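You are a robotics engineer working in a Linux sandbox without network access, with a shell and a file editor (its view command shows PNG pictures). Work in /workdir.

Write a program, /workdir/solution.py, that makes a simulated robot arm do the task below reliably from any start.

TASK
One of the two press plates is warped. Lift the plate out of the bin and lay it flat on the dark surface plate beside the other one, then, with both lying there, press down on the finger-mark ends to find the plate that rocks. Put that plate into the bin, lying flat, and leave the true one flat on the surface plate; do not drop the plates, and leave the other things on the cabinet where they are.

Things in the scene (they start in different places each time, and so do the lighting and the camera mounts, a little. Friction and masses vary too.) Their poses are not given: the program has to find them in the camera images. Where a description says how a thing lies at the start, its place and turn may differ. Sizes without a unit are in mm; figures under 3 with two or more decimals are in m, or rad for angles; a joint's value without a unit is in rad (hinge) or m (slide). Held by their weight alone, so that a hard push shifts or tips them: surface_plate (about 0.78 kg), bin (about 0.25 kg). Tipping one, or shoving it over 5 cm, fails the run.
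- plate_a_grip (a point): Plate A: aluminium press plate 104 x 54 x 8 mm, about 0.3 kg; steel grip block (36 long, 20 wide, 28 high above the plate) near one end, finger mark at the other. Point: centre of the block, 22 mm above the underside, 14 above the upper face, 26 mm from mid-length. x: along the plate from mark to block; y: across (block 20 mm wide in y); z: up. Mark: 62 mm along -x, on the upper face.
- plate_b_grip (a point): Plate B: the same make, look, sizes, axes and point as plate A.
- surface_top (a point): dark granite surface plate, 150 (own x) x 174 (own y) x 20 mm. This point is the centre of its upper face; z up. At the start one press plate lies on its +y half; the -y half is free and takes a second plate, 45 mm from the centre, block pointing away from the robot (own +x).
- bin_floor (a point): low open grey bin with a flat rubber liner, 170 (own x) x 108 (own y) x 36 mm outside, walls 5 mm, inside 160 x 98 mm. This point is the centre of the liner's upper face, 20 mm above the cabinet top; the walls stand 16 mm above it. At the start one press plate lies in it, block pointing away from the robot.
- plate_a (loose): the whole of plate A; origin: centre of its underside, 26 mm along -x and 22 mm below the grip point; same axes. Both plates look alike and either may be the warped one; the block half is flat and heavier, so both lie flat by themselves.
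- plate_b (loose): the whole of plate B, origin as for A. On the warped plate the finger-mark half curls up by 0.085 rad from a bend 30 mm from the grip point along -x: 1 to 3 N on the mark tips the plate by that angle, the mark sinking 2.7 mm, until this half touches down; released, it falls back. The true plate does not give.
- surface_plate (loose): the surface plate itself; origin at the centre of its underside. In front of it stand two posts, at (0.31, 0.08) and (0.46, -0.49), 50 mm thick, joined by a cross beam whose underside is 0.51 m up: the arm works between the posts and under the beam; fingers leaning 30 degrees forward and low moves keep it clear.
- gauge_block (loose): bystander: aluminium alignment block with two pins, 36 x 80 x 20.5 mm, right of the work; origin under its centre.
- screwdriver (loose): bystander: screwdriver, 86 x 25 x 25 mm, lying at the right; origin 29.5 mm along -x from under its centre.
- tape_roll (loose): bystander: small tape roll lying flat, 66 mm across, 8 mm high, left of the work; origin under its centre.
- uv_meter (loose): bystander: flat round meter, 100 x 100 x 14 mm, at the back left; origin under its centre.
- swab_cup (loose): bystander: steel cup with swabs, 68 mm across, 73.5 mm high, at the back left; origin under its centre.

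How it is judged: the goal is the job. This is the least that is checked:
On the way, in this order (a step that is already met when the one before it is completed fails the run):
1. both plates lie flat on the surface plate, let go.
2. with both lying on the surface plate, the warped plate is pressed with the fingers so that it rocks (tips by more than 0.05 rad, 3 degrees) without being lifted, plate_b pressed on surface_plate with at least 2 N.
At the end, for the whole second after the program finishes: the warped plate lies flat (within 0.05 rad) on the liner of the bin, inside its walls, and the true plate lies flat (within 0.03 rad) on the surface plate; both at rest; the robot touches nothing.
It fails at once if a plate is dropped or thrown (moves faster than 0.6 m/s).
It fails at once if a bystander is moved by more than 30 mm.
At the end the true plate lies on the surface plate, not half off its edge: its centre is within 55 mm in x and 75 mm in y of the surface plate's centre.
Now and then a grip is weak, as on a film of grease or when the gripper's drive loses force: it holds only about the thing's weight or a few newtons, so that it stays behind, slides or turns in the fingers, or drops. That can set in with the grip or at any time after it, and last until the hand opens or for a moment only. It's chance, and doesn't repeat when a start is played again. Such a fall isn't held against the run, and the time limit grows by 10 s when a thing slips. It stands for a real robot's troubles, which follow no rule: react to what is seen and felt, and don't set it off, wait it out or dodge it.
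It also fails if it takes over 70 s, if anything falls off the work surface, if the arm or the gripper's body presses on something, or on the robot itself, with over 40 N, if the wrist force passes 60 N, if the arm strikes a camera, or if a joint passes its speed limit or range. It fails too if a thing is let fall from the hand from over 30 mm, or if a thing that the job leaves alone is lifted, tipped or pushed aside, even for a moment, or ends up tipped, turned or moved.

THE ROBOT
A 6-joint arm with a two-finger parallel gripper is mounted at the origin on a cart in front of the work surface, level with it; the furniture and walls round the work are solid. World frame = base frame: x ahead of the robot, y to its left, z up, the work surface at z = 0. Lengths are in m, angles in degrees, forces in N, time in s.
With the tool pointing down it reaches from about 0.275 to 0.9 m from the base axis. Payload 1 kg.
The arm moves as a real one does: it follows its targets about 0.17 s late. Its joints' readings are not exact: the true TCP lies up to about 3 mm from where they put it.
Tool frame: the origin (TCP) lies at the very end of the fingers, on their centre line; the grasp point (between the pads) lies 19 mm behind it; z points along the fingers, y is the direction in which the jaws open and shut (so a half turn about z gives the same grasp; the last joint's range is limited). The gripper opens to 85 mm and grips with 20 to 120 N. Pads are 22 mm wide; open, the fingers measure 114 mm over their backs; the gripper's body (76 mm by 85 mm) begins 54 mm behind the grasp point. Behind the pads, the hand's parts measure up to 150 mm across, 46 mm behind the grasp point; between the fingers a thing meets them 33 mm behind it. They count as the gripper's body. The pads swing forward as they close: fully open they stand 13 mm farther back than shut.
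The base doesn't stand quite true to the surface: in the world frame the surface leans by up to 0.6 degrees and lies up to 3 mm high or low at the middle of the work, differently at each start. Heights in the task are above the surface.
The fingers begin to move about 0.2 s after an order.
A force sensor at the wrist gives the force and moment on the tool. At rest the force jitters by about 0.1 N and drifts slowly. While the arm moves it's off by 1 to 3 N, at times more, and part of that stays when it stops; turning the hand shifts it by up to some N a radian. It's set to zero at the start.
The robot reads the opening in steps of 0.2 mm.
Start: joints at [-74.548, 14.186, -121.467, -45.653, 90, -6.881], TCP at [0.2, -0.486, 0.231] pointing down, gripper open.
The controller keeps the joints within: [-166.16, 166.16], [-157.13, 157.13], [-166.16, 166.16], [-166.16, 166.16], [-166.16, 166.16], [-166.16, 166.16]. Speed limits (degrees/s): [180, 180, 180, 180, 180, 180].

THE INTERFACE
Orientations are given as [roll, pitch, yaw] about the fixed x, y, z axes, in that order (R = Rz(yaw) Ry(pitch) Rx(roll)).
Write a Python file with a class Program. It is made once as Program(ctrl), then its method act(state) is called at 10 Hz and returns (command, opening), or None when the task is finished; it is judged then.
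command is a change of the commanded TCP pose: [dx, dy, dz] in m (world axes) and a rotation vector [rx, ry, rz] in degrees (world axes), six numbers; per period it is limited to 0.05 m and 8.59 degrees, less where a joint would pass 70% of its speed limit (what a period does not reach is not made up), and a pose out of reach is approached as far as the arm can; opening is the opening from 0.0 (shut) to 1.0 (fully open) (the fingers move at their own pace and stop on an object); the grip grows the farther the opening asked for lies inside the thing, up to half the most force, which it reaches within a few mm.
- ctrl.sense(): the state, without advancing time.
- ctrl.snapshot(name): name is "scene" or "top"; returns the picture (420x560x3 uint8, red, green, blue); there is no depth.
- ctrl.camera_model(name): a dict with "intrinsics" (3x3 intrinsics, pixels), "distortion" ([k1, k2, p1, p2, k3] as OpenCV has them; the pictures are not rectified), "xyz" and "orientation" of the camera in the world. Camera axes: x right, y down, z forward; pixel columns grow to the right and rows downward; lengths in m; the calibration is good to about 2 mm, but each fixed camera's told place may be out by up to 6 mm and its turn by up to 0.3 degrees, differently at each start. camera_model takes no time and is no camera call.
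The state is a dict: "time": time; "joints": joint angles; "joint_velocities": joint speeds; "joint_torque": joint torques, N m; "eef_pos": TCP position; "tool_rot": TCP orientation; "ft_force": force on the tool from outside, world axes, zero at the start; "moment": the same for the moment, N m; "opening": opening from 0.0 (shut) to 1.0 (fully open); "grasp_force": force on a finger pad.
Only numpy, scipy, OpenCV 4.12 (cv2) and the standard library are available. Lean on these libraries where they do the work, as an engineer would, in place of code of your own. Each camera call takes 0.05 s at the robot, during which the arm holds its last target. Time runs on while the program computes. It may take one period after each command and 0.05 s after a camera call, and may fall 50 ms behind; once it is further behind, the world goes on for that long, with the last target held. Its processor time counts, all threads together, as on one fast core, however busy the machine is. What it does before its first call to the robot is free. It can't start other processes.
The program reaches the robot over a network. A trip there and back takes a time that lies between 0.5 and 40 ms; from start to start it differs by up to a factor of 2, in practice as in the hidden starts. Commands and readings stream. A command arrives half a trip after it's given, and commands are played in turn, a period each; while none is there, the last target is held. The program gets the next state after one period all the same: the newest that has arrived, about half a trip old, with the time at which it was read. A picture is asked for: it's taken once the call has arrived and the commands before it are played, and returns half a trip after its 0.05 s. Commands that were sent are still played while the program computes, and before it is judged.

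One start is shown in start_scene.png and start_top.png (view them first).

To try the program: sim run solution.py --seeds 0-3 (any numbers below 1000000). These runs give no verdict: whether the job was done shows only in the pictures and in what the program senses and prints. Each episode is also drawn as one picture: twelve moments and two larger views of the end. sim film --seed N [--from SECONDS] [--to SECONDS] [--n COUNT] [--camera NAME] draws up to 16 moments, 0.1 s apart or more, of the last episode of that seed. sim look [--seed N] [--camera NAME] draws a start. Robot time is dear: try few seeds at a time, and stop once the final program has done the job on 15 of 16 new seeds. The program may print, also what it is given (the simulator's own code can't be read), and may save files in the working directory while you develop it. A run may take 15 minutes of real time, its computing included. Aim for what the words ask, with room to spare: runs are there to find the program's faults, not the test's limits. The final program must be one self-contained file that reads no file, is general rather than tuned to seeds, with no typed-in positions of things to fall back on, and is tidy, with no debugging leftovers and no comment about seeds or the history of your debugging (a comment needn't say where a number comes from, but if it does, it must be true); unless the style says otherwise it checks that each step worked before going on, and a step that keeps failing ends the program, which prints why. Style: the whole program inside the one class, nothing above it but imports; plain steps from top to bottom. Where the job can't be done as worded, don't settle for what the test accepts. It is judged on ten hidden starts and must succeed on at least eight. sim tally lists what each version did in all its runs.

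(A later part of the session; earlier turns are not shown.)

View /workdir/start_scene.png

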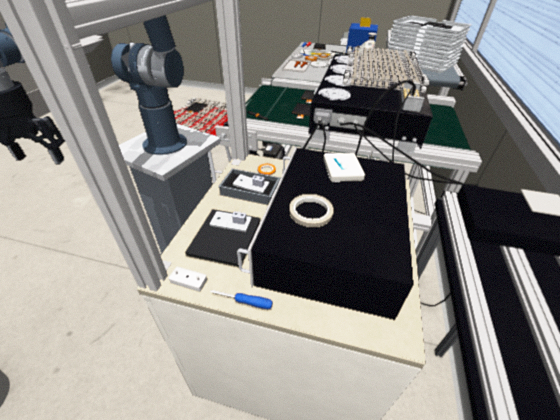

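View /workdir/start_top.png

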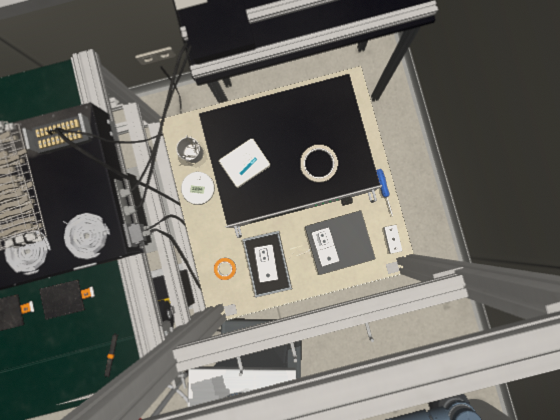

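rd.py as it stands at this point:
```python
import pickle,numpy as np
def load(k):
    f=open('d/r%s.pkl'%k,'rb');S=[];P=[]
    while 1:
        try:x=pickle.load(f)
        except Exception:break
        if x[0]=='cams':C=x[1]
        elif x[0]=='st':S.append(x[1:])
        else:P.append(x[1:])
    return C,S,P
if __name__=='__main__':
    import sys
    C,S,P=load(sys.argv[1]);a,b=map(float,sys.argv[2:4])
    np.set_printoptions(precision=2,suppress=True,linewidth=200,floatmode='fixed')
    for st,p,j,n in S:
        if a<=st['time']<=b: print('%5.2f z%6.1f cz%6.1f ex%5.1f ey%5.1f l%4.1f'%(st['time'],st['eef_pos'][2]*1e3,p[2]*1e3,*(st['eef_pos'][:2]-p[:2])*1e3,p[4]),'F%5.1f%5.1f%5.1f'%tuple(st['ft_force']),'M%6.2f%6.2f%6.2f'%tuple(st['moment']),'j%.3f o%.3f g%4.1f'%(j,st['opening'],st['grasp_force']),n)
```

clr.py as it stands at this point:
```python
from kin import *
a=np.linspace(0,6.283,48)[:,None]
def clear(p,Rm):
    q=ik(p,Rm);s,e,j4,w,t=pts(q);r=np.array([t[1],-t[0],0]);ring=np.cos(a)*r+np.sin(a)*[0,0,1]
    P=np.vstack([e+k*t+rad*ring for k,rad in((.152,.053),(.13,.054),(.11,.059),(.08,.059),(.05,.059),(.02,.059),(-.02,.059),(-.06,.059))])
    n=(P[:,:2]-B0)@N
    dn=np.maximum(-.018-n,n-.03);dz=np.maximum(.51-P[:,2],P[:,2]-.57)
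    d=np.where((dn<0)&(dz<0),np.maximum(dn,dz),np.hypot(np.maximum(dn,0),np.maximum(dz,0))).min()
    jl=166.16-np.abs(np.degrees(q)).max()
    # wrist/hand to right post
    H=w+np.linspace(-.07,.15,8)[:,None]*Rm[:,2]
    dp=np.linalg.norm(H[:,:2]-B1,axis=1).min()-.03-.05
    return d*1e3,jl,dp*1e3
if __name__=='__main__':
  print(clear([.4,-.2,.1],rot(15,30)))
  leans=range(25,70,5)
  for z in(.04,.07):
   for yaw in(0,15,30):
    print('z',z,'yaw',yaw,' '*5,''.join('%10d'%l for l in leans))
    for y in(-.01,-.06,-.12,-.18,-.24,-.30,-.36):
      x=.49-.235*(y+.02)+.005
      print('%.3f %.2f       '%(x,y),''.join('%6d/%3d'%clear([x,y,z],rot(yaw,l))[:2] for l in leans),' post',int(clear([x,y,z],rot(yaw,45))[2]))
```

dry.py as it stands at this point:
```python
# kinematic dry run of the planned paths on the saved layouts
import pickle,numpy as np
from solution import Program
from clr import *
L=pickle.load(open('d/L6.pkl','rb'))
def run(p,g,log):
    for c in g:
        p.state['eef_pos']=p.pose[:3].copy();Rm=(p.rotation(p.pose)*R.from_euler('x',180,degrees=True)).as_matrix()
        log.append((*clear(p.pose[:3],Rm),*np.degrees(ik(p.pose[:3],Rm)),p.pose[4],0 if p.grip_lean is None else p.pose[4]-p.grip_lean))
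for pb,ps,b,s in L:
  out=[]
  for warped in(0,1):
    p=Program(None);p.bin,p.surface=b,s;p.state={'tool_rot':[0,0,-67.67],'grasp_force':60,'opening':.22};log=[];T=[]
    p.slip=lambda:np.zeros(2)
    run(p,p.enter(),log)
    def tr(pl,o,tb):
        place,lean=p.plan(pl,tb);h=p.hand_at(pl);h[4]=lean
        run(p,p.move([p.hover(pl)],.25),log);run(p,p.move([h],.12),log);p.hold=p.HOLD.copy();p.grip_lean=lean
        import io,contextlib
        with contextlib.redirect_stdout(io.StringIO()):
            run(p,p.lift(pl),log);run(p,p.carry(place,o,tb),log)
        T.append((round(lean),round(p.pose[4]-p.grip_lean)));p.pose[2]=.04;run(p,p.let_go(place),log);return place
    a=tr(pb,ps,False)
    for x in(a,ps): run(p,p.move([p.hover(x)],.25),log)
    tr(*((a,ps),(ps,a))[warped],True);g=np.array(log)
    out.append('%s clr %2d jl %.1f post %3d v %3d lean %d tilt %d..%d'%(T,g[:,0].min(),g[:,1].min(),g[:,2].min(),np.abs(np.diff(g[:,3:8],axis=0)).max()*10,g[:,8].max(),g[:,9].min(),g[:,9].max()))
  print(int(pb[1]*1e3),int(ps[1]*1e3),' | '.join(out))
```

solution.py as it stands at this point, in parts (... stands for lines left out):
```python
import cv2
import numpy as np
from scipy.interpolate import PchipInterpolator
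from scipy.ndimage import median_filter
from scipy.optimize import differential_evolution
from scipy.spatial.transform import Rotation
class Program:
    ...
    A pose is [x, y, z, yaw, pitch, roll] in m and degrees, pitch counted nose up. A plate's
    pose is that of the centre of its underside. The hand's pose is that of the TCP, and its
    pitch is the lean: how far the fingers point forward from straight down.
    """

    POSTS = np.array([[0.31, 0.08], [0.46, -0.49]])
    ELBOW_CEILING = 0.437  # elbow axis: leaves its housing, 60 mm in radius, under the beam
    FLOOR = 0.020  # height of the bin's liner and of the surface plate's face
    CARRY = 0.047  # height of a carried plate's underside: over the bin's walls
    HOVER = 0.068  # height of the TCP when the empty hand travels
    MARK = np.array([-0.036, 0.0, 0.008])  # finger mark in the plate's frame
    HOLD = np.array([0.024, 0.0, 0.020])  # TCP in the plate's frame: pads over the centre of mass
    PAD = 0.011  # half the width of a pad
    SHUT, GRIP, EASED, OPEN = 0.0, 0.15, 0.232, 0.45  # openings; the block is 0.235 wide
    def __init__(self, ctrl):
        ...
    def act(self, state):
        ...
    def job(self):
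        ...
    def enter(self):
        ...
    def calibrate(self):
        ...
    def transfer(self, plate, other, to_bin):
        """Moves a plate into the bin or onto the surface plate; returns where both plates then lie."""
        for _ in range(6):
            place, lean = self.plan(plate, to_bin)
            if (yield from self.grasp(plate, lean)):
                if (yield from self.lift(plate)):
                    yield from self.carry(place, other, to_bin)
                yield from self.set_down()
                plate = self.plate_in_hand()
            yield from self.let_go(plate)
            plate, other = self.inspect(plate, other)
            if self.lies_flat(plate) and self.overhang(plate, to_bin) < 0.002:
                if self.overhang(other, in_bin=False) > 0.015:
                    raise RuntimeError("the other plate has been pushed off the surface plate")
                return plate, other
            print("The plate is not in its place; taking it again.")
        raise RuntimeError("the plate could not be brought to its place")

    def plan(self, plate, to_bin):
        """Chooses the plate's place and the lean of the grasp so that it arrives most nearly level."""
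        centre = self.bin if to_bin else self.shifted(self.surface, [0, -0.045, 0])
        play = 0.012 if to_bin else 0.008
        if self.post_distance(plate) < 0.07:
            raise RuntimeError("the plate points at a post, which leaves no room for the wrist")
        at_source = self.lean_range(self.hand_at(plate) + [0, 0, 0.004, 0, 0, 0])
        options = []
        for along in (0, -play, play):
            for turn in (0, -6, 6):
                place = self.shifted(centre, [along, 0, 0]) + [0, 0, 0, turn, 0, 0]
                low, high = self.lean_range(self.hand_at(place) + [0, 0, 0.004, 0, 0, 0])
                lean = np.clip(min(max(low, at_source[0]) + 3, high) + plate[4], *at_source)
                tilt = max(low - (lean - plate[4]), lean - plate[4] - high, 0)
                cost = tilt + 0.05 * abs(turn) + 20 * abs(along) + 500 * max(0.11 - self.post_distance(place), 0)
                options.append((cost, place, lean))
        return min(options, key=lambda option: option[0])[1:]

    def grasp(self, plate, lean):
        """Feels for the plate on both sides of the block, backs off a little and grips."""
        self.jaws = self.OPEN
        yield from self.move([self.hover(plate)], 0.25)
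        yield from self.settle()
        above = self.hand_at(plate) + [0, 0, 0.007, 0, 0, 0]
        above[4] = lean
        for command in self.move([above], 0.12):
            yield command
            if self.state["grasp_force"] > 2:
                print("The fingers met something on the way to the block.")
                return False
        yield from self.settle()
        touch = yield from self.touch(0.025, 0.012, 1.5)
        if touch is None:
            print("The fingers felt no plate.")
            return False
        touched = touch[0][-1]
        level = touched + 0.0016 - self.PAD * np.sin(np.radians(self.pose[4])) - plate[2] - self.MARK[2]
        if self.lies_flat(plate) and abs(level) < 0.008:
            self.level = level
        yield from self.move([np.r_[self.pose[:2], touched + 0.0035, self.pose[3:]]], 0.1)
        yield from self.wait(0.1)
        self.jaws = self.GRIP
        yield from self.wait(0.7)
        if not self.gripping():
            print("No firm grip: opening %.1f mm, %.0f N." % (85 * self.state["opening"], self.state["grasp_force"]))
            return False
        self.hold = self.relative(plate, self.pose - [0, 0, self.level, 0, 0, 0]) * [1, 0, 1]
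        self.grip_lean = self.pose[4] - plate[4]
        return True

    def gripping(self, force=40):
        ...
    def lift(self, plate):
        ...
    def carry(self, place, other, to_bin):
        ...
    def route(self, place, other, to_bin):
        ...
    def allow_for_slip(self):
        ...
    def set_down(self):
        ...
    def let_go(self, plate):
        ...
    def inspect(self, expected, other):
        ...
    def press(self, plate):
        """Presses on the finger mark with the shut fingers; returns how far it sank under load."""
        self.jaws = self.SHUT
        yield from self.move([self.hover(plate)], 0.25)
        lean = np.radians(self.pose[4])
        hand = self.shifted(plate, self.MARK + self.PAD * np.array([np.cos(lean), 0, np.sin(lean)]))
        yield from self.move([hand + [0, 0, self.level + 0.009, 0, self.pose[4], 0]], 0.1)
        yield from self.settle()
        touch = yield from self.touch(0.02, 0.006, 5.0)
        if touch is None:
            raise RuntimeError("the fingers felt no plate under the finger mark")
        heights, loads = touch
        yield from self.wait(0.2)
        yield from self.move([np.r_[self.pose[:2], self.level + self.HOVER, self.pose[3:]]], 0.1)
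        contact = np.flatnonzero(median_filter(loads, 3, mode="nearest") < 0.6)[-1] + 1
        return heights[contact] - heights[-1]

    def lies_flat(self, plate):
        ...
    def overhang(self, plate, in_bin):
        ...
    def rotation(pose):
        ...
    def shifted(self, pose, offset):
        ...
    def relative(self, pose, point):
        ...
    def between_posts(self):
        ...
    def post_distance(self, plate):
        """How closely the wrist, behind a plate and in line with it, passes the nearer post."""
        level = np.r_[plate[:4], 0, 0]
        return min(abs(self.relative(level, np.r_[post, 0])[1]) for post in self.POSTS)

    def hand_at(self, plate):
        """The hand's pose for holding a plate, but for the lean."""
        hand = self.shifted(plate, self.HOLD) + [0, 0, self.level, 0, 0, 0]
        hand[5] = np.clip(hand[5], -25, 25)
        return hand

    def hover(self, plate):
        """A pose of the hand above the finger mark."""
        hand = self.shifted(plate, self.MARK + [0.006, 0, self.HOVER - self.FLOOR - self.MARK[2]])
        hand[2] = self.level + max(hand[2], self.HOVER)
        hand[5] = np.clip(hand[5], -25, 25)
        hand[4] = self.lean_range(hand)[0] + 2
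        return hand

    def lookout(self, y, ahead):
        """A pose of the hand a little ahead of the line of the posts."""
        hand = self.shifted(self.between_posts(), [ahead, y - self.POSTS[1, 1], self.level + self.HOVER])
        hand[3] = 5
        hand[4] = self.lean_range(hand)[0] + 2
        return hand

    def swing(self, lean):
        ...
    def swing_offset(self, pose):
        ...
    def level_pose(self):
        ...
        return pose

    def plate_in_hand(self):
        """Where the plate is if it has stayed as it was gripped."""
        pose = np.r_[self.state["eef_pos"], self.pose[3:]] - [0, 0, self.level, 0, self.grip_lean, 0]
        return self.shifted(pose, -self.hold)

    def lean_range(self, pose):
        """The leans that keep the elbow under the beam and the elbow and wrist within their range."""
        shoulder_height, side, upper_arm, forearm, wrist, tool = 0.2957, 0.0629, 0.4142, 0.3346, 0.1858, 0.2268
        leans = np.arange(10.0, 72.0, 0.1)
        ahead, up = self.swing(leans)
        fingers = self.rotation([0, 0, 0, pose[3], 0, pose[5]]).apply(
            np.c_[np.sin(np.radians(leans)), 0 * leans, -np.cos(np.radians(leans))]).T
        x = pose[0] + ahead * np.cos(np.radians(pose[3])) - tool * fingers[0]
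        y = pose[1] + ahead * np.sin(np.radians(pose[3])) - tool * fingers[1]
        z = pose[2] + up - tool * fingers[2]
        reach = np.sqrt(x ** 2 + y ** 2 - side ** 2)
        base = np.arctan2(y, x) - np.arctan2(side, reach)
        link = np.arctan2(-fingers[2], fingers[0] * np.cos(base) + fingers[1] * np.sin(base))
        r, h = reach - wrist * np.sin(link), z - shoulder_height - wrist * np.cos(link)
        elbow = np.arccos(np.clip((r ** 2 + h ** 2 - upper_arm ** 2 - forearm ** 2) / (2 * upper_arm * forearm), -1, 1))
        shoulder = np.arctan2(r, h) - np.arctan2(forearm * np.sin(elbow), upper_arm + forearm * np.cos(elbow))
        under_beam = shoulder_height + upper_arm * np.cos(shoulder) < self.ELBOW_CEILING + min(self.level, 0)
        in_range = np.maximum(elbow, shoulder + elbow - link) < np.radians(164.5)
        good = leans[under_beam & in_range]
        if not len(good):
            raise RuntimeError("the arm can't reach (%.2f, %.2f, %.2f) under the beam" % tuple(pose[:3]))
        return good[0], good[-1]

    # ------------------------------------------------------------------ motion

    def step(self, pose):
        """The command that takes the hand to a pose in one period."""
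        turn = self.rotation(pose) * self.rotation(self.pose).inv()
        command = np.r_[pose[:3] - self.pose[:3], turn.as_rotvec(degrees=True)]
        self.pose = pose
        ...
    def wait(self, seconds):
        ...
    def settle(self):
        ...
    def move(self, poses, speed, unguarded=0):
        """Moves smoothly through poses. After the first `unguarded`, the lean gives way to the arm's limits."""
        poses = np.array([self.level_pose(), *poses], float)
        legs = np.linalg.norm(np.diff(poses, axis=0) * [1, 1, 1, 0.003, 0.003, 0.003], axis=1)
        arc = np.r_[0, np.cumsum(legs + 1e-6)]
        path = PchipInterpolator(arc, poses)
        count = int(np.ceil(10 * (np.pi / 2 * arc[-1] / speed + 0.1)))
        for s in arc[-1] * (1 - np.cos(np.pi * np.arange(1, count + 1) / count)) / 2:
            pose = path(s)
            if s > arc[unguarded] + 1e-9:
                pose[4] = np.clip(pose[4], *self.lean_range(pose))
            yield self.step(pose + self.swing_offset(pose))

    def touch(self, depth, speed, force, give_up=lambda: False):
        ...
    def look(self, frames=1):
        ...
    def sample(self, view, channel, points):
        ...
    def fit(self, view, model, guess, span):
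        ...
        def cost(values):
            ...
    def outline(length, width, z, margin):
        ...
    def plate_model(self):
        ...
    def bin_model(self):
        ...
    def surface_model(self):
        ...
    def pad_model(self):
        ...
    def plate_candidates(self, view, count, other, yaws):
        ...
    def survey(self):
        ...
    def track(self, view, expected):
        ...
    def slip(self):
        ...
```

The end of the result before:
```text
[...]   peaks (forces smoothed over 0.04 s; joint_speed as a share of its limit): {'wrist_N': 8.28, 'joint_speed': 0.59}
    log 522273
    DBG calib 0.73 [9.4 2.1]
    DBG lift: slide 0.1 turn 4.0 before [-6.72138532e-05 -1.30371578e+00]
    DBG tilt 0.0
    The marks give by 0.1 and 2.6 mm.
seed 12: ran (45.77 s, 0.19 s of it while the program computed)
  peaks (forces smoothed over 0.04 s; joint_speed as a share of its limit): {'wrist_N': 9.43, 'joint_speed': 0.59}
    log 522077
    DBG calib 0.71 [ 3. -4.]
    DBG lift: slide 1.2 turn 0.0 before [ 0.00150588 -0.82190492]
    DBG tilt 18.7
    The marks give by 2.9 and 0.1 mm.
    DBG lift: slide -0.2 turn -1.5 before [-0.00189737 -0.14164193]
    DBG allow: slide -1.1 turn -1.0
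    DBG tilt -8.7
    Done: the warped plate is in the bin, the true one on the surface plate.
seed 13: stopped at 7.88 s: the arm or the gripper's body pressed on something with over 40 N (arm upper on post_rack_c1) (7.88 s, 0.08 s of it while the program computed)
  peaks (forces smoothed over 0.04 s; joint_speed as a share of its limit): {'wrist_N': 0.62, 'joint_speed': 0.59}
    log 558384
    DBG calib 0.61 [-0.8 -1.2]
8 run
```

```bash
cd /workdir; cat > lp.py <<'E'
import sys,glob;from rd import *;from clr import *
np.set_printoptions(precision=3,suppress=True,linewidth=200)
def cap(q):
    s,e,j4,w,t=pts(q);r=np.array([t[1],-t[0],0])
    # plan view outline of housing, and of upper arm
    P=np.array([e+.152*t+k*r for k in np.linspace(-.053,.053,21)]+[e+.152*t-k*r for k in np.linspace(0,.3,31)])
    d=P[:,:2]-B0;u=d@U;n=d@N
    D=np.hypot(np.maximum(abs(u)-.025,0),np.maximum(abs(n)-.025,0))
    c=(e+.152*t)[:2]-B0
    return D[:21].min(),D[21:].min(),c@U,c@N,(B0@t[:2])
if __name__=='__main__':
  for f in sorted(glob.glob('d/r*.pkl')):
    k=f[3:-4];C,S,P=load(k)
    o=np.array([cap(np.radians(s[0]['joints'])) for s in S]);i=o[:,4].argmin();st=S[i][0]
    print(k,len(S),i,o[:,:2].min(0),o[i],st['joints'].round(1),st['eef_pos'],S[i][1][3:5].round(1),S[i][3])
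  for k in('522273','558384'):
    C,S,P=load(k)
    for st,p,j,n in S[-12:]: print(round(st['time'],2),st['joints'].round(1),st['joint_torque'].round(1),st['eef_pos'],p[3:5].round(1),np.array(cap(np.radians(st['joints']))),n)
E
python3 lp.py
```

```bash
cd /workdir; python3 -c "
import cv2,glob,numpy as np
f=sorted(glob.glob('pics/film_*_13.png'))[-1];a=cv2.imread(f)
cv2.imwrite('t.png',np.hstack([cv2.resize(a[675:950,700:960],None,fx=3,fy=3,interpolation=cv2.INTER_CUBIC),cv2.resize(a[850:1125,100:400],None,fx=3,fy=3,interpolation=cv2.INTER_CUBIC)]))"
```

View /workdir/t.png

```text
522077 422 93 [0.058 0.   ] [0.065 0.    0.113 0.099 0.186] [ -21.    79.6 -146.5 -164.6  107.2  -28.6] [ 0.451 -0.034  0.036] [12.  32.8] transfer/lift/move
522273 245 244 [0.04 0.  ] [0.045 0.    0.081 0.104 0.167] [ -16.9   77.9 -143.8 -164.   107.4  -25.3] [ 0.474 -0.007  0.05 ] [14.  38.1] transfer/grasp
526913 435 90 [0.047 0.   ] [0.054 0.    0.094 0.105 0.173] [ -18.3   80.5 -137.5 -164.6  107.5  -21.9] [ 0.498 -0.026  0.038] [ 9.5 40.1] transfer/lift/move
530342 353 234 [0.068 0.009] [0.074 0.01  0.128 0.091 0.196] [ -23.4   76.6 -149.2 -161.9  108.8  -33.3] [ 0.444 -0.044  0.048] [14.3 31.8] press/move
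533595 344 85 [0.144 0.064] [0.163 0.064 0.23  0.054 0.251] [ -37.3   85.  -125.8 -163.4  128.5  -33.9] [ 0.52  -0.139  0.04 ] [12.3 55. ] transfer/lift/move
533864 489 413 [0.101 0.032] [0.112 0.032 0.171 0.083 0.219] [ -28.8   83.1 -136.3 -164.7  122.8  -37.5] [ 0.493 -0.059  0.038] [19.4 46.6] transfer/grasp/wait
537791 390 91 [0.086 0.018] [0.091 0.018 0.146 0.092 0.205] [ -25.3   82.1 -134.8 -164.6  114.   -27.7] [ 0.503 -0.066  0.035] [10.7 43.7] transfer/lift/move
544374 417 336 [0.118 0.04 ] [0.121 0.041 0.183 0.073 0.228] [ -30.9   79.1 -138.7 -163.9  116.7  -31.7] [ 0.489 -0.1    0.056] [ 9.7 43.9] transfer/lift/move
544978 404 88 [0.11  0.035] [0.115 0.035 0.176 0.081 0.222] [ -29.4   83.1 -137.3 -164.5  124.8  -40.2] [ 0.488 -0.054  0.04 ] [21.8 47.2] transfer/lift/move
548762 353 266 [0.111 0.035] [0.115 0.035 0.176 0.08  0.222] [ -29.5   82.1 -135.5 -164.6  119.2  -32.9] [ 0.498 -0.082  0.041] [13.4 45.8] transfer/lift/move
550506 315 207 [0.125 0.05 ] [0.134 0.05  0.198 0.064 0.237] [ -33.3   78.1 -144.2 -159.4  116.6  -41.5] [ 0.456 -0.103  0.038] [14.7 37.2] press/move
558384 72 71 [0.045 0.   ] [0.047 0.    0.084 0.106 0.168] [ -17.1   79.2 -140.  -164.5  107.1  -22.4] [ 0.49  -0.015  0.045] [11.  38.8] transfer/grasp/touch
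560243 349 272 [0.105 0.031] [0.109 0.031 0.169 0.083 0.218] [ -28.4   82.6 -133.6 -164.6  121.2  -33.2] [ 0.507 -0.069  0.043] [15.9 47.9] transfer/lift/move
561352 361 346 [0.075 0.01 ] [0.078 0.01  0.131 0.094 0.197] [ -23.5   79.6 -139.3 -164.4  114.   -29.7] [ 0.492 -0.045  0.05 ] [14.  39.6] transfer/let_go/move
24.68 [ -17.8   73.  -152.9 -161.2  104.8  -28.4] [ -1.7 -30.9  -9.   -3.2   0.8  -0.3] [ 0.435 -0.013  0.065] [14.  29.1] [0.04  0.    0.083 0.096 0.171] transfer/grasp/settle
24.77 [ -17.8   73.  -153.1 -161.3  104.9  -28.6] [ -5.4 -18.5  -9.   -5.2   0.7  -0.2] [ 0.433 -0.012  0.065] [14.  29.1] [0.04  0.    0.084 0.096 0.171] transfer/grasp/settle
24.88 [ -17.9   73.2 -153.3 -161.7  104.9  -28.7] [ -4.5 -19.9  -8.9  -5.    0.7  -0.3] [ 0.433 -0.013  0.066] [14.  29.3] [0.04  0.    0.085 0.096 0.172] transfer/grasp
24.98 [ -18.    73.3 -153.4 -161.9  105.   -28.7] [ -4.5 -19.6  -8.8  -5.    0.7  -0.3] [ 0.432 -0.013  0.066] [14. 30.] [0.041 0.    0.085 0.096 0.172] transfer/grasp
25.07 [ -18.1   73.4 -153.4 -162.   105.   -28.7] [ -4.2 -18.8  -2.5  -5.    0.8  -0. ] [ 0.432 -0.013  0.066] [14. 31.] [0.041 0.    0.086 0.096 0.172] transfer/grasp
25.18 [ -18.    73.7 -153.  -162.2  105.2  -28.6] [  0.8 -18.2  -1.2  -5.    0.7   0.3] [ 0.433 -0.013  0.065] [14.  32.2] [0.042 0.    0.086 0.096 0.172] transfer/grasp
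25.27 [ -18.    74.1 -152.1 -162.4  105.4  -28.2] [  6.1 -18.5  -1.4  -5.    0.7   0.3] [ 0.438 -0.013  0.063] [14.  33.6] [0.043 0.    0.086 0.097 0.172] transfer/grasp
25.38 [ -17.8   74.8 -150.7 -162.7  105.8  -27.8] [  5.4 -19.   -1.4  -5.    0.8   0.3] [ 0.444 -0.012  0.061] [14. 35.] [0.043 0.    0.085 0.099 0.171] transfer/grasp
25.48 [ -17.5   75.6 -149.1 -163.1  106.2  -27.2] [  5.2 -19.7  -1.5  -5.    0.8   0.3] [ 0.451 -0.01   0.058] [14.  36.2] [0.043 0.    0.084 0.1   0.169] transfer/grasp
25.57 [ -17.1   76.4 -147.3 -163.5  106.6  -26.5] [  4.9 -20.4  -1.7  -4.9   0.7   0.3] [ 0.459 -0.007  0.055] [14.  37.2] [0.043 0.    0.082 0.102 0.168] transfer/grasp
25.68 [ -17.    77.2 -145.5 -163.8  107.   -25.9] [ 11.  -19.7  -2.   -5.    0.8   0.3] [ 0.467 -0.007  0.052] [14.  37.9] [0.044 0.    0.081 0.103 0.167] transfer/grasp
25.77 [ -16.9   77.9 -143.8 -164.   107.4  -25.3] [ 17.3 -18.6  -2.3  -5.    0.7   0.3] [ 0.474 -0.007  0.05 ] [14.  38.1] [0.045 0.    0.081 0.104 0.167] transfer/grasp
6.75 [ -18.3   75.1 -148.4 -163.   105.4  -25.1] [  4.9 -19.9  -1.2  -5.    0.8   0.2] [ 0.456 -0.021  0.061] [11.  36.9] [0.045 0.    0.089 0.098 0.173] transfer/grasp
6.85 [ -18.    76.  -146.5 -163.3  105.8  -24.5] [  4.8 -20.7  -1.4  -5.    0.7   0.3] [ 0.464 -0.019  0.057] [11.  37.9] [0.046 0.    0.088 0.1   0.172] transfer/grasp
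6.95 [ -17.7   76.8 -144.7 -163.7  106.2  -23.9] [  4.7 -21.3  -1.6  -4.9   0.8   0.3] [ 0.472 -0.018  0.054] [11.  38.6] [0.046 0.    0.086 0.102 0.17 ] transfer/grasp
7.05 [ -17.4   77.6 -143.  -164.   106.5  -23.4] [  4.5 -22.   -2.   -4.9   0.7   0.3] [ 0.478 -0.016  0.051] [11.  38.8] [0.046 0.    0.085 0.103 0.169] transfer/grasp
7.15 [ -17.2   78.2 -141.7 -164.2  106.8  -22.9] [  6.5 -22.1  -2.3  -4.9   0.7   0.3] [ 0.484 -0.016  0.049] [11.  38.8] [0.046 0.    0.084 0.104 0.168] transfer/grasp/settle
7.25 [ -17.2   78.5 -140.9 -164.3  106.9  -22.7] [  8.7 -21.6  -2.3  -4.9   0.7   0.3] [ 0.487 -0.016  0.048] [11.  38.8] [0.047 0.    0.084 0.105 0.168] transfer/grasp/settle
7.35 [ -17.2   78.7 -140.5 -164.4  107.   -22.5] [ 10.1 -21.   -1.9  -4.9   0.7   0.3] [ 0.489 -0.016  0.048] [11.  38.8] [0.047 0.    0.084 0.105 0.168] transfer/grasp/settle
7.45 [ -17.2   78.7 -140.3 -164.4  107.1  -22.5] [ 11.3 -20.3  -1.6  -4.9   0.7   0.3] [ 0.49  -0.016  0.048] [11.  38.8] [0.047 0.    0.084 0.105 0.168] transfer/grasp/touch
7.55 [ -17.1   78.7 -140.3 -164.4  107.1  -22.5] [ 12.5 -19.5  -1.4  -4.9   0.7   0.3] [ 0.49  -0.016  0.048] [11.  38.8] [0.047 0.    0.084 0.105 0.168] transfer/grasp/touch
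7.65 [ -17.1   78.8 -140.2 -164.4  107.1  -22.4] [ 13.5 -18.7  -1.3  -4.8   0.7   0.3] [ 0.49  -0.015  0.047] [11.  38.8] [0.047 0.    0.084 0.105 0.168] transfer/grasp/touch
7.75 [ -17.1   79.  -140.1 -164.5  107.1  -22.4] [ 14.6 -18.9  -1.4  -4.8   0.7   0.3] [ 0.49  -0.015  0.046] [11.  38.8] [0.047 0.    0.084 0.105 0.168] transfer/grasp/touch
7.85 [ -17.1   79.2 -140.  -164.5  107.1  -22.4] [ 15.5 -18.8  -1.5  -4.9   0.7   0.2] [ 0.49  -0.015  0.045] [11.  38.8] [0.047 0.    0.084 0.106 0.168] transfer/grasp/touch
```

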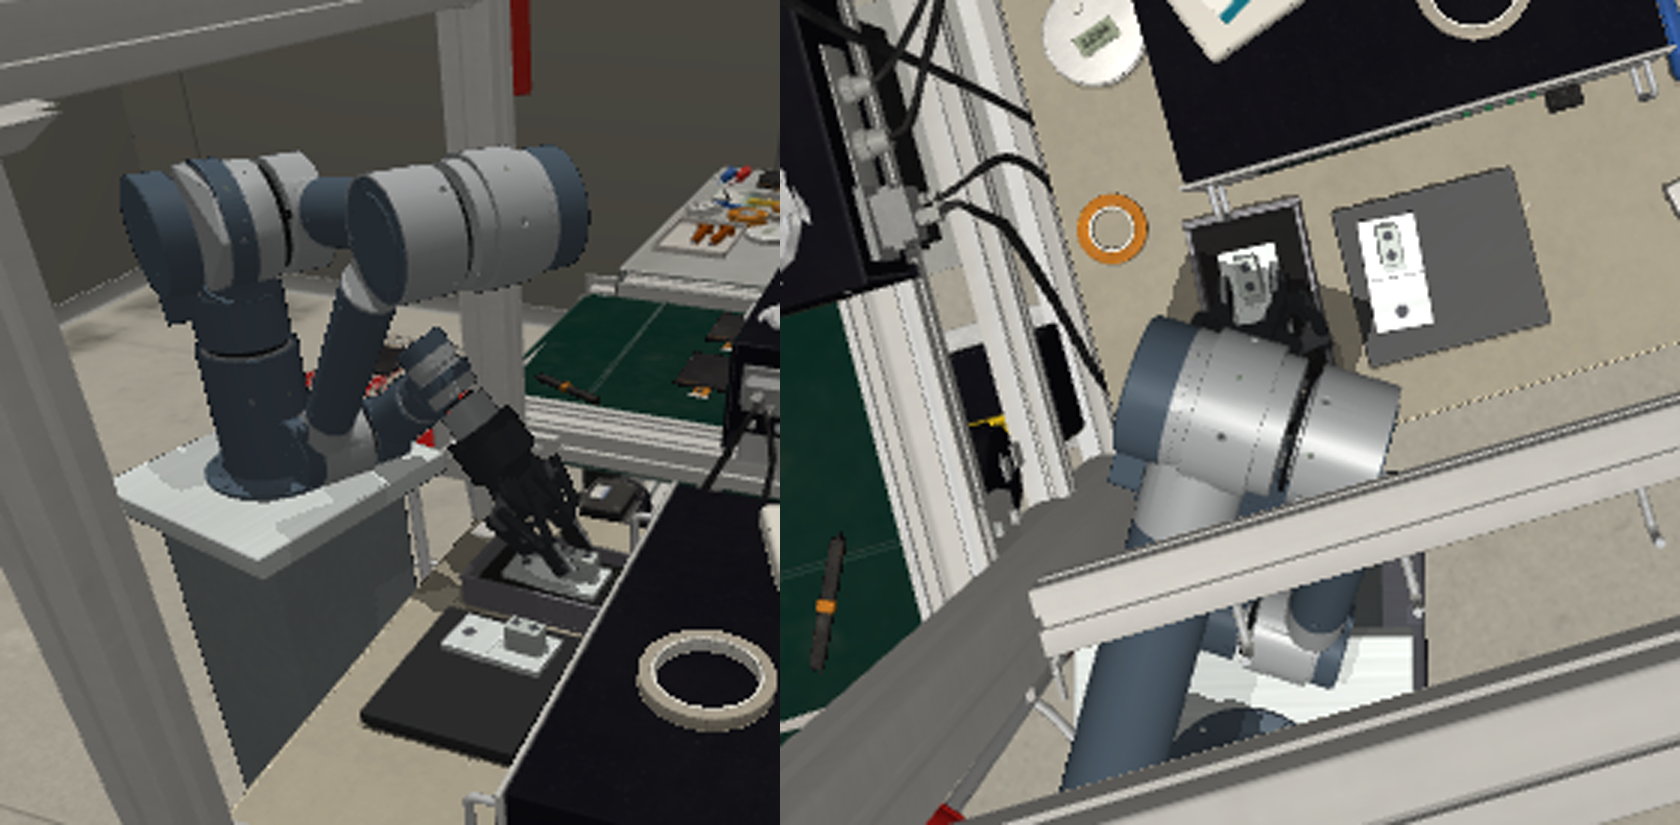

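```bash
cd /workdir; python3 rd.py 544978 10.8 14.5; python3 - <<'E'
s=open('solution.py').read()
a=s.index("    def lean_range(self");b=s.index("    # ------------------------------------------------------------------ motion")
s=s[:a]+'''    def free_leans(self, pose):
        """The leans that keep the arm under the beam, off the left post and within its joints' range."""
        shoulder_height, side, upper_arm, forearm, wrist, tool = 0.2957, 0.0629, 0.4142, 0.3346, 0.1858, 0.2268
        leans = np.arange(10.0, 72.0, 0.1)
        ahead, up = self.swing(leans)
        fingers = self.rotation([0, 0, 0, pose[3], 0, pose[5]]).apply(
            np.c_[np.sin(np.radians(leans)), 0 * leans, -np.cos(np.radians(leans))]).T
        x = pose[0] + ahead * np.cos(np.radians(pose[3])) - tool * fingers[0]
        y = pose[1] + ahead * np.sin(np.radians(pose[3])) - tool * fingers[1]
        z = pose[2] + up - tool * fingers[2]
        reach = np.sqrt(x ** 2 + y ** 2 - side ** 2)
        base = np.arctan2(y, x) - np.arctan2(side, reach)
        link = np.arctan2(-fingers[2], fingers[0] * np.cos(base) + fingers[1] * np.sin(base))
        r, h = reach - wrist * np.sin(link), z - shoulder_height - wrist * np.cos(link)
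        elbow = np.arccos(np.clip((r ** 2 + h ** 2 - upper_arm ** 2 - forearm ** 2) / (2 * upper_arm * forearm), -1, 1))
        shoulder = np.arctan2(r, h) - np.arctan2(forearm * np.sin(elbow), upper_arm + forearm * np.cos(elbow))
        under_beam = shoulder_height + upper_arm * np.cos(shoulder) < self.ELBOW_CEILING + min(self.level, 0)
        off_post = base < np.radians(self.BASE_LIMIT)
        in_range = np.maximum(elbow, shoulder + elbow - link) < np.radians(164.5)
        return leans[under_beam & off_post & in_range]

    def reachable(self, pose):
        """The pose with the nearest free lean; turned to the left first if no lean is free."""
        for turn in np.arange(0, 25, 0.25):
            turned = pose + np.array([0, 0, 0, turn, 0, 0])
            leans = self.free_leans(turned)
            if len(leans):
                turned[4] = np.clip(pose[4], leans[0], leans[-1])
                return turned
        raise RuntimeError("the arm can't reach (%.2f, %.2f, %.2f) through the frame" % tuple(pose[:3]))

    def upright(self, pose):
        """The reachable pose that leans only a little more than it must."""
        return self.reachable(self.reachable(pose * [1, 1, 1, 1, 0, 1]) + [0, 0, 0, 0, 2, 0])

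'''+s[b:]
s=s.replace("""        hand[4] = self.lean_range(hand)[0] + 2
        return hand
""","""        return self.upright(hand)
""")
s=s.replace("pose[4] = np.clip(pose[4], *self.lean_range(pose))","pose = self.reachable(pose)").replace("the lean gives way to the arm's limits.","they give way to the arm's limits.")
s=s.replace("    FLOOR = 0.020","    BASE_LIMIT = -19.0  # first joint: any farther left and the upper arm nears the left post\n    FLOOR = 0.020")
a=s.index("    def plan(self");b=s.index("        for command in self.move([above], 0.12):")
s=s[:a]+'''    def plan(self, plate, to_bin):
        """Chooses the plate's place and the hand's pose over the block so that it arrives most nearly level."""
        if self.post_distance(plate) < 0.07:
            raise RuntimeError("the plate points at the right post, which leaves no room for the wrist")
        centre = self.bin if to_bin else self.shifted(self.surface, [0, -0.045, 0])
        least = self.upright(self.hand_at(plate))
        options = []
        for along, across, turn in product((0, -0.011, 0.011), (0, -0.006), (0, -6, 6, 10)):
            place = self.shifted(centre, [along, across, 0]) + [0, 0, 0, turn, 0, 0]
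            leans = self.free_leans(self.hand_at(place))
            if len(leans) and self.overhang(place, to_bin) < -0.006:
                hand = least.copy()
                hand[4] = np.clip(least[4] - plate[4] + 1, min(leans[0] + 3, leans[-1]), leans[-1]) + plate[4]
                hand = self.reachable(hand)
                tilt = np.min(abs(leans - (hand[4] - plate[4])))
                crowding = max(0.11 - self.post_distance(place), 0)
                options.append((tilt + 0.05 * abs(turn) + 20 * abs(along) + 200 * abs(across) + 500 * crowding, place, hand))
        if not options:
            raise RuntimeError("the arm can't reach the plate's place through the frame")
        return min(options, key=lambda option: option[0])[1:]

    def grasp(self, plate, above):
        """Feels for the plate on both sides of the block, backs off a little and grips."""
        self.jaws = self.OPEN
        yield from self.move([self.hover(plate)], 0.25)
        yield from self.settle()
'''+s[b:]
s=s.replace("place, lean = self.plan(plate, to_bin)","place, hand = self.plan(plate, to_bin)").replace("self.grasp(plate, lean)","self.grasp(plate, hand)")
s=s.replace('''        """The hand's pose for holding a plate, but for the lean."""
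        hand = self.shifted(plate, self.HOLD) + [0, 0, self.level, 0, 0, 0]''','''        """The hand's pose, but for the lean, a little above where it holds a plate."""
        hand = self.shifted(plate, self.HOLD) + [0, 0, self.level + 0.006, 0, 0, 0]''')
s=s.replace('''        """How closely the wrist, behind a plate and in line with it, passes the nearer post."""
        level = np.r_[plate[:4], 0, 0]
        return min(abs(self.relative(level, np.r_[post, 0])[1]) for post in self.POSTS)''','''        """How closely the wrist, behind a plate and in line with it, passes the right post."""
        return -self.relative(np.r_[plate[:4], 0, 0], self.between_posts())[1]''')
s=s.replace("import cv2\n","from itertools import product\n\nimport cv2\n")
s=s.replace("yield from self.move([hand + [0, 0, self.level + 0.009, 0, self.pose[4], 0]], 0.1)","yield from self.move([np.r_[hand[:2], hand[2] + self.level + 0.009, self.pose[3:]]], 0.1)")
s=s.replace("self.hold = self.relative(plate, self.pose","self.hold = self.relative(plate, self.pose")
open('solution.py','w').write(s)
d=open('dry.py').read()
d=d.replace("place,lean=p.plan(pl,tb);h=p.hand_at(pl);h[4]=lean","place,h=p.plan(pl,tb);lean=h[4];T.append('dyaw%d'%(h[3]-pl[3]))").replace("p.hold=p.HOLD.copy()","p.pose[2]-=.006;p.hold=p.HOLD.copy()").replace("lean %d tilt","q1 %.1f lean %d tilt").replace("g[:,8].max()","g[:,3].max(),g[:,8].max()")
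d=d.replace("for pb,ps,b,s in L:","""sh=lambda x,dx,dy,da:x+[dx,dy,0,da,0,0]
L+=[(sh(L[19][0],dx,.018,da),L[19][1],sh(L[19][2],dx,.018,da),L[19][3]) for dx,da in((0,-3),(-.04,-3),(.01,5))]+[(L[11][0],sh(L[11][1],dx,.012,da),L[11][2],sh(L[11][3],dx,.012,0)) for dx,da in((0,-6),(-.02,-6),(.02,-6))]+[(L[13][0],sh(L[13][1],.005,-.015,5),L[13][2],sh(L[13][3],.005,-.015,4))]
for pb,ps,b,s in L:""")
open('dry.py','w').write(d)
E
python3 dry.py
```

```text
10.87 z  67.1 cz  67.0 ex  0.1 ey  2.4 l47.2 F -4.4  0.6 -3.6 M -0.38  0.99  0.08 j0.150 o0.218 g65.6 transfer/carry/settle
10.97 z  67.1 cz  66.6 ex -0.7 ey  1.1 l45.7 F -3.8  0.8 -4.6 M -0.38  1.02  0.08 j0.150 o0.218 g65.6 transfer/carry/allow_for_slip/move
11.23 z  67.8 cz  69.9 ex -0.8 ey  0.2 l45.7 F -4.3  0.7 -4.0 M -0.37  1.00  0.08 j0.150 o0.218 g65.6 transfer/carry/allow_for_slip/move
11.33 z  66.9 cz  71.5 ex -1.4 ey -0.9 l45.7 F -4.2 -0.1 -4.3 M -0.41  1.08  0.06 j0.150 o0.218 g65.7 transfer/carry/allow_for_slip/move
11.43 z  68.2 cz  71.5 ex -0.7 ey  0.5 l45.7 F -4.3 -0.0 -4.6 M -0.34  1.00  0.10 j0.150 o0.218 g65.7 transfer/carry
11.53 z  70.3 cz  71.5 ex  0.6 ey  3.9 l45.7 F -4.8  0.3 -4.2 M -0.36  0.98  0.07 j0.150 o0.218 g65.8 transfer/carry
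11.63 z  71.5 cz  71.5 ex  2.3 ey  9.4 l45.7 F -4.2  0.3 -3.8 M -0.35  0.97  0.08 j0.150 o0.218 g65.8 transfer/carry
11.73 z  71.6 cz  71.5 ex  4.0 ey 16.9 l45.7 F -4.1  0.6 -4.0 M -0.30  0.97  0.12 j0.150 o0.218 g65.8 transfer/carry
11.83 z  71.4 cz  71.5 ex  5.3 ey 23.1 l45.7 F -4.1  0.1 -4.9 M -0.36  0.98  0.09 j0.150 o0.218 g65.8 transfer/carry
11.93 z  71.5 cz  71.5 ex  6.2 ey 28.3 l45.7 F -3.4  1.2 -3.8 M -0.35  1.03  0.09 j0.150 o0.218 g65.8 transfer/carry
12.03 z  72.7 cz  71.5 ex  6.7 ey 33.0 l45.7 F -4.6  1.8 -4.5 M -0.28  0.97  0.10 j0.150 o0.218 g65.8 transfer/carry
12.13 z  72.3 cz  71.5 ex  5.9 ey 37.6 l45.7 F -4.2  1.9 -3.4 M -0.28  1.00  0.10 j0.150 o0.218 g65.8 transfer/carry
12.23 z  72.0 cz  71.5 ex  4.5 ey 41.8 l45.7 F -3.5  2.0 -3.8 M -0.27  1.03  0.08 j0.150 o0.218 g65.8 transfer/carry
12.33 z  72.1 cz  71.5 ex  2.0 ey 46.2 l45.7 F -3.7  1.7 -4.0 M -0.25  1.02  0.09 j0.150 o0.218 g65.8 transfer/carry
12.43 z  70.6 cz  71.5 ex -1.3 ey 52.3 l45.7 F -5.4  0.6 -4.8 M -0.22  1.09  0.10 j0.150 o0.218 g65.8 transfer/carry
12.53 z  70.8 cz  71.5 ex -3.9 ey 58.8 l45.7 F -4.4  0.6 -4.0 M -0.17  1.03  0.11 j0.150 o0.218 g65.8 transfer/carry
12.63 z  71.0 cz  71.5 ex -6.9 ey 63.2 l45.7 F -3.3  3.0 -5.3 M -0.14  1.05  0.10 j0.150 o0.218 g65.8 transfer/carry
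12.73 z  71.2 cz  71.5 ex -9.9 ey 62.8 l45.7 F -4.1  1.0 -4.3 M -0.11  1.05  0.10 j0.150 o0.218 g65.8 transfer/carry
12.83 z  71.1 cz  71.5 ex-12.8 ey 56.1 l45.7 F -4.2  2.5 -3.8 M -0.09  1.05  0.08 j0.150 o0.218 g65.8 transfer/carry
12.93 z  71.0 cz  71.7 ex-14.9 ey 43.4 l45.8 F -5.6  2.1 -3.1 M -0.07  1.05  0.06 j0.150 o0.218 g65.8 transfer/carry
13.03 z  71.0 cz  73.0 ex-18.1 ey 28.7 l46.8 F -3.7  0.7 -4.1 M -0.07  1.06  0.04 j0.150 o0.218 g65.8 transfer/carry
13.13 z  71.2 cz  74.8 ex-23.8 ey 18.1 l48.2 F -4.8  0.3 -3.6 M -0.06  1.07  0.02 j0.150 o0.218 g65.8 transfer/carry
13.23 z  71.6 cz  76.9 ex-30.0 ey 11.5 l49.8 F -4.9  1.2 -4.4 M -0.07  1.12  0.01 j0.150 o0.218 g65.8 transfer/carry
13.33 z  72.8 cz  78.9 ex-33.4 ey  8.7 l51.3 F -2.6 -0.7 -4.5 M -0.03  1.08  0.07 j0.150 o0.218 g65.8 transfer/carry
13.43 z  74.2 cz  80.6 ex-34.1 ey  6.4 l52.7 F -3.4 -0.0 -4.7 M -0.05  1.11  0.07 j0.150 o0.218 g65.8 transfer/carry
13.53 z  75.8 cz  82.0 ex-32.0 ey  4.3 l53.8 F -4.2 -0.0 -5.4 M -0.09  1.12  0.08 j0.150 o0.218 g65.8 transfer/carry
13.63 z  77.5 cz  83.0 ex-27.8 ey  2.4 l54.6 F -4.3  0.5 -4.3 M -0.12  1.11  0.08 j0.150 o0.218 g65.8 transfer/carry
13.73 z  79.0 cz  83.7 ex-22.1 ey  0.5 l55.1 F -3.9 -0.1 -5.6 M -0.17  1.14  0.07 j0.150 o0.218 g65.8 transfer/carry
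13.83 z  80.3 cz  83.8 ex-15.3 ey -0.9 l55.2 F -4.2  0.1 -4.2 M -0.22  1.16  0.06 j0.150 o0.218 g65.8 transfer/carry
13.93 z  81.9 cz  83.8 ex -8.5 ey -0.8 l55.2 F -4.0  1.1 -5.4 M -0.23  1.13  0.08 j0.150 o0.218 g65.8 transfer/carry/settle
14.03 z  82.9 cz  83.8 ex -4.2 ey -0.5 l55.2 F -4.3  0.1 -4.6 M -0.26  1.15  0.07 j0.150 o0.218 g65.8 transfer/carry/settle
14.13 z  83.5 cz  83.8 ex -2.0 ey  0.0 l55.2 F -4.3  0.8 -4.3 M -0.26  1.16  0.09 j0.150 o0.218 g65.8 transfer/carry/settle
14.23 z  83.7 cz  81.5 ex -1.4 ey  0.2 l54.8 F -4.6  0.6 -4.3 M -0.26  1.18  0.08 j0.150 o0.218 g65.8 transfer/carry/move
14.33 z  83.8 cz  75.2 ex -1.7 ey  0.2 l53.6 F -4.6  0.6 -4.3 M -0.26  1.16  0.09 j0.150 o0.218 g65.8 transfer/carry/move
14.43 z  83.3 cz  67.4 ex -2.2 ey  0.3 l52.1 F -4.8  0.6 -4.3 M -0.26  1.16  0.08 j0.150 o0.218 g65.8 transfer/carry/move
-268 -67 ['dyaw0', (49, 0), 'dyaw0', (50, 0)] clr 14 jl 1.7 post 122 v 108 q1 -29.5 lean 52 tilt 0..1 | ['dyaw0', (49, 0), 'dyaw0', (44, 0)] clr 14 jl 1.7 post 125 v 108 q1 -26.9 lean 52 tilt -5..5
-45 -175 ['dyaw0', (42, 6), 'dyaw0', (46, 0)] clr 16 jl 1.5 post 132 v 108 q1 -23.4 lean 52 tilt -7..10 | ['dyaw0', (42, 6), 'dyaw0', (40, 0)] clr 14 jl 1.4 post 132 v 108 q1 -22.4 lean 52 tilt -3..10
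-77 -200 ['dyaw0', (44, 4), 'dyaw0', (47, 0)] clr 18 jl 1.6 post 111 v 108 q1 -26.4 lean 52 tilt -1..8 | ['dyaw0', (44, 4), 'dyaw0', (45, 0)] clr 14 jl 1.5 post 111 v 108 q1 -26.4 lean 52 tilt 0..8
-296 -96 ['dyaw0', (55, 0), 'dyaw0', (53, 0)] clr 20 jl 3.0 post  80 v 108 q1 -33.8 lean 62 tilt 0..1 | ['dyaw0', (55, 0), 'dyaw0', (49, 0)] clr 19 jl 1.7 post  80 v 108 q1 -31.4 lean 62 tilt -4..2
-31 -266 ['dyaw1', (40, 11), 'dyaw0', (48, -2)] clr 14 jl 1.4 post  47 v 108 q1 -19.0 lean 55 tilt -2..15 | ['dyaw1', (40, 11), 'dyaw0', (46, -1)] clr 14 jl 1.5 post  47 v 108 q1 -19.0 lean 55 tilt 0..15
-282 -74 ['dyaw0', (50, 0), 'dyaw0', (51, 0)] clr 17 jl 3.3 post 101 v 108 q1 -30.8 lean 53 tilt 0..1 | ['dyaw0', (50, 0), 'dyaw0', (46, 0)] clr 17 jl 1.7 post 111 v 108 q1 -28.3 lean 53 tilt -5..3
-64 -199 ['dyaw0', (47, 0), 'dyaw0', (46, 0)] clr 15 jl 1.5 post 113 v 108 q1 -26.7 lean 51 tilt 0..4 | ['dyaw0', (47, 0), 'dyaw0', (45, 0)] clr 14 jl 1.4 post 113 v 108 q1 -27.5 lean 51 tilt 0..3
-300 -108 ['dyaw0', (50, 0), 'dyaw0', (52, 0)] clr 18 jl 7.1 post  80 v 108 q1 -34.1 lean 55 tilt 0..1 | ['dyaw0', (50, 0), 'dyaw0', (44, 4)] clr 18 jl 1.7 post  92 v 108 q1 -31.6 lean 54 tilt 0..8
-85 -216 ['dyaw0', (45, 1), 'dyaw0', (46, 0)] clr 19 jl 1.5 post 100 v 108 q1 -30.2 lean 52 tilt 0..6 | ['dyaw0', (45, 1), 'dyaw0', (46, 0)] clr 14 jl 1.5 post 100 v 108 q1 -30.2 lean 52 tilt 0..6
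-35 -260 ['dyaw0', (41, 11), 'dyaw0', (50, 0)] clr 14 jl 1.5 post  43 v 108 q1 -21.0 lean 59 tilt 0..16 | ['dyaw0', (41, 11), 'dyaw0', (50, 0)] clr 14 jl 1.4 post  43 v 108 q1 -21.0 lean 59 tilt 0..16
-35 -258 ['dyaw0', (32, 20), 'dyaw0', (47, -8)] clr 14 jl 1.1 post  59 v 108 q1 -20.4 lean 56 tilt -7..24 | ['dyaw0', (32, 20), 'dyaw0', (45, -6)] clr 14 jl 1.2 post  59 v 108 q1 -20.4 lean 56 tilt -5..24
-210 -8 ['dyaw0', (44, 0), 'dyaw0', (44, 0)] clr 14 jl 1.5 post 147 v 108 q1 -19.0 lean 48 tilt 0..4 | ['dyaw0', (44, 0), 'dyaw6', (39, 2)] clr 14 jl 1.5 post 147 v 108 q1 -19.0 lean 48 tilt -8..6
-128 -250 ['dyaw0', (51, 0), 'dyaw0', (53, 0)] clr 20 jl 1.7 post  48 v 108 q1 -34.9 lean 58 tilt 0..3 | ['dyaw0', (51, 0), 'dyaw0', (50, 0)] clr 15 jl 1.7 post  48 v 108 q1 -34.9 lean 58 tilt 0..3
-101 -284 ['dyaw0', (50, 0), 'dyaw0', (50, 0)] clr 20 jl 1.7 post  27 v 108 q1 -34.1 lean 55 tilt 0..1 | ['dyaw0', (50, 0), 'dyaw0', (50, 0)] clr 14 jl 1.7 post  27 v 108 q1 -34.1 lean 55 tilt 0..1
-295 -67 ['dyaw0', (51, 0), 'dyaw0', (52, 0)] clr 19 jl 1.7 post  95 v 108 q1 -28.1 lean 55 tilt 0..1 | ['dyaw0', (51, 0), 'dyaw0', (43, 4)] clr 19 jl 1.7 post  95 v 108 q1 -25.7 lean 55 tilt -4..9
-298 -40 ['dyaw0', (51, 0), 'dyaw0', (52, 0)] clr 18 jl 1.7 post  84 v 108 q1 -24.5 lean 55 tilt 0..1 | ['dyaw0', (51, 0), 'dyaw0', (41, 8)] clr 14 jl 1.7 post  94 v 108 q1 -22.0 lean 55 tilt -2..12
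-142 -258 ['dyaw0', (55, 0), 'dyaw0', (55, 0)] clr 20 jl 1.7 post  34 v 108 q1 -36.8 lean 61 tilt 0..1 | ['dyaw0', (55, 0), 'dyaw0', (51, 0)] clr 15 jl 2.3 post  34 v 108 q1 -36.8 lean 61 tilt 0..1
-274 -66 ['dyaw0', (52, 0), 'dyaw0', (52, 0)] clr 19 jl 1.7 post 107 v 108 q1 -27.2 lean 56 tilt 0..1 | ['dyaw0', (52, 0), 'dyaw0', (39, 10)] clr 14 jl 1.7 post 112 v 108 q1 -24.7 lean 56 tilt -1..15
-294 -85 ['dyaw0', (51, 0), 'dyaw0', (55, 0)] clr 20 jl 3.6 post  85 v 108 q1 -31.7 lean 58 tilt 0..1 | ['dyaw0', (51, 0), 'dyaw0', (45, 4)] clr 20 jl 1.7 post  95 v 108 q1 -29.3 lean 56 tilt -4..9
-17 -146 ['dyaw5', (41, 3), 'dyaw0', (43, 0)] clr 14 jl 1.5 post 147 v 108 q1 -19.0 lean 48 tilt -6..7 | ['dyaw5', (41, 3), 'dyaw0', (41, 0)] clr 14 jl 1.5 post 147 v 108 q1 -19.0 lean 48 tilt -3..7
Traceback (most recent call last):
  File "/workdir/dry.py", line 27, in <module>
    tr(*((a,ps),(ps,a))[warped],True);g=np.array(log)
    ~~^^^^^^^^^^^^^^^^^^^^^^^^^^^^^^^
  File "/workdir/dry.py", line 19, in tr
    place,h=p.plan(pl,tb);lean=h[4];T.append('dyaw%d'%(h[3]-pl[3]))
            ~~~~~~^^^^^^^
  File "/workdir/solution.py", line 139, in plan
    raise RuntimeError("the arm can't reach the plate's place through the frame")
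RuntimeError: the arm can't reach the plate's place through the frame
```

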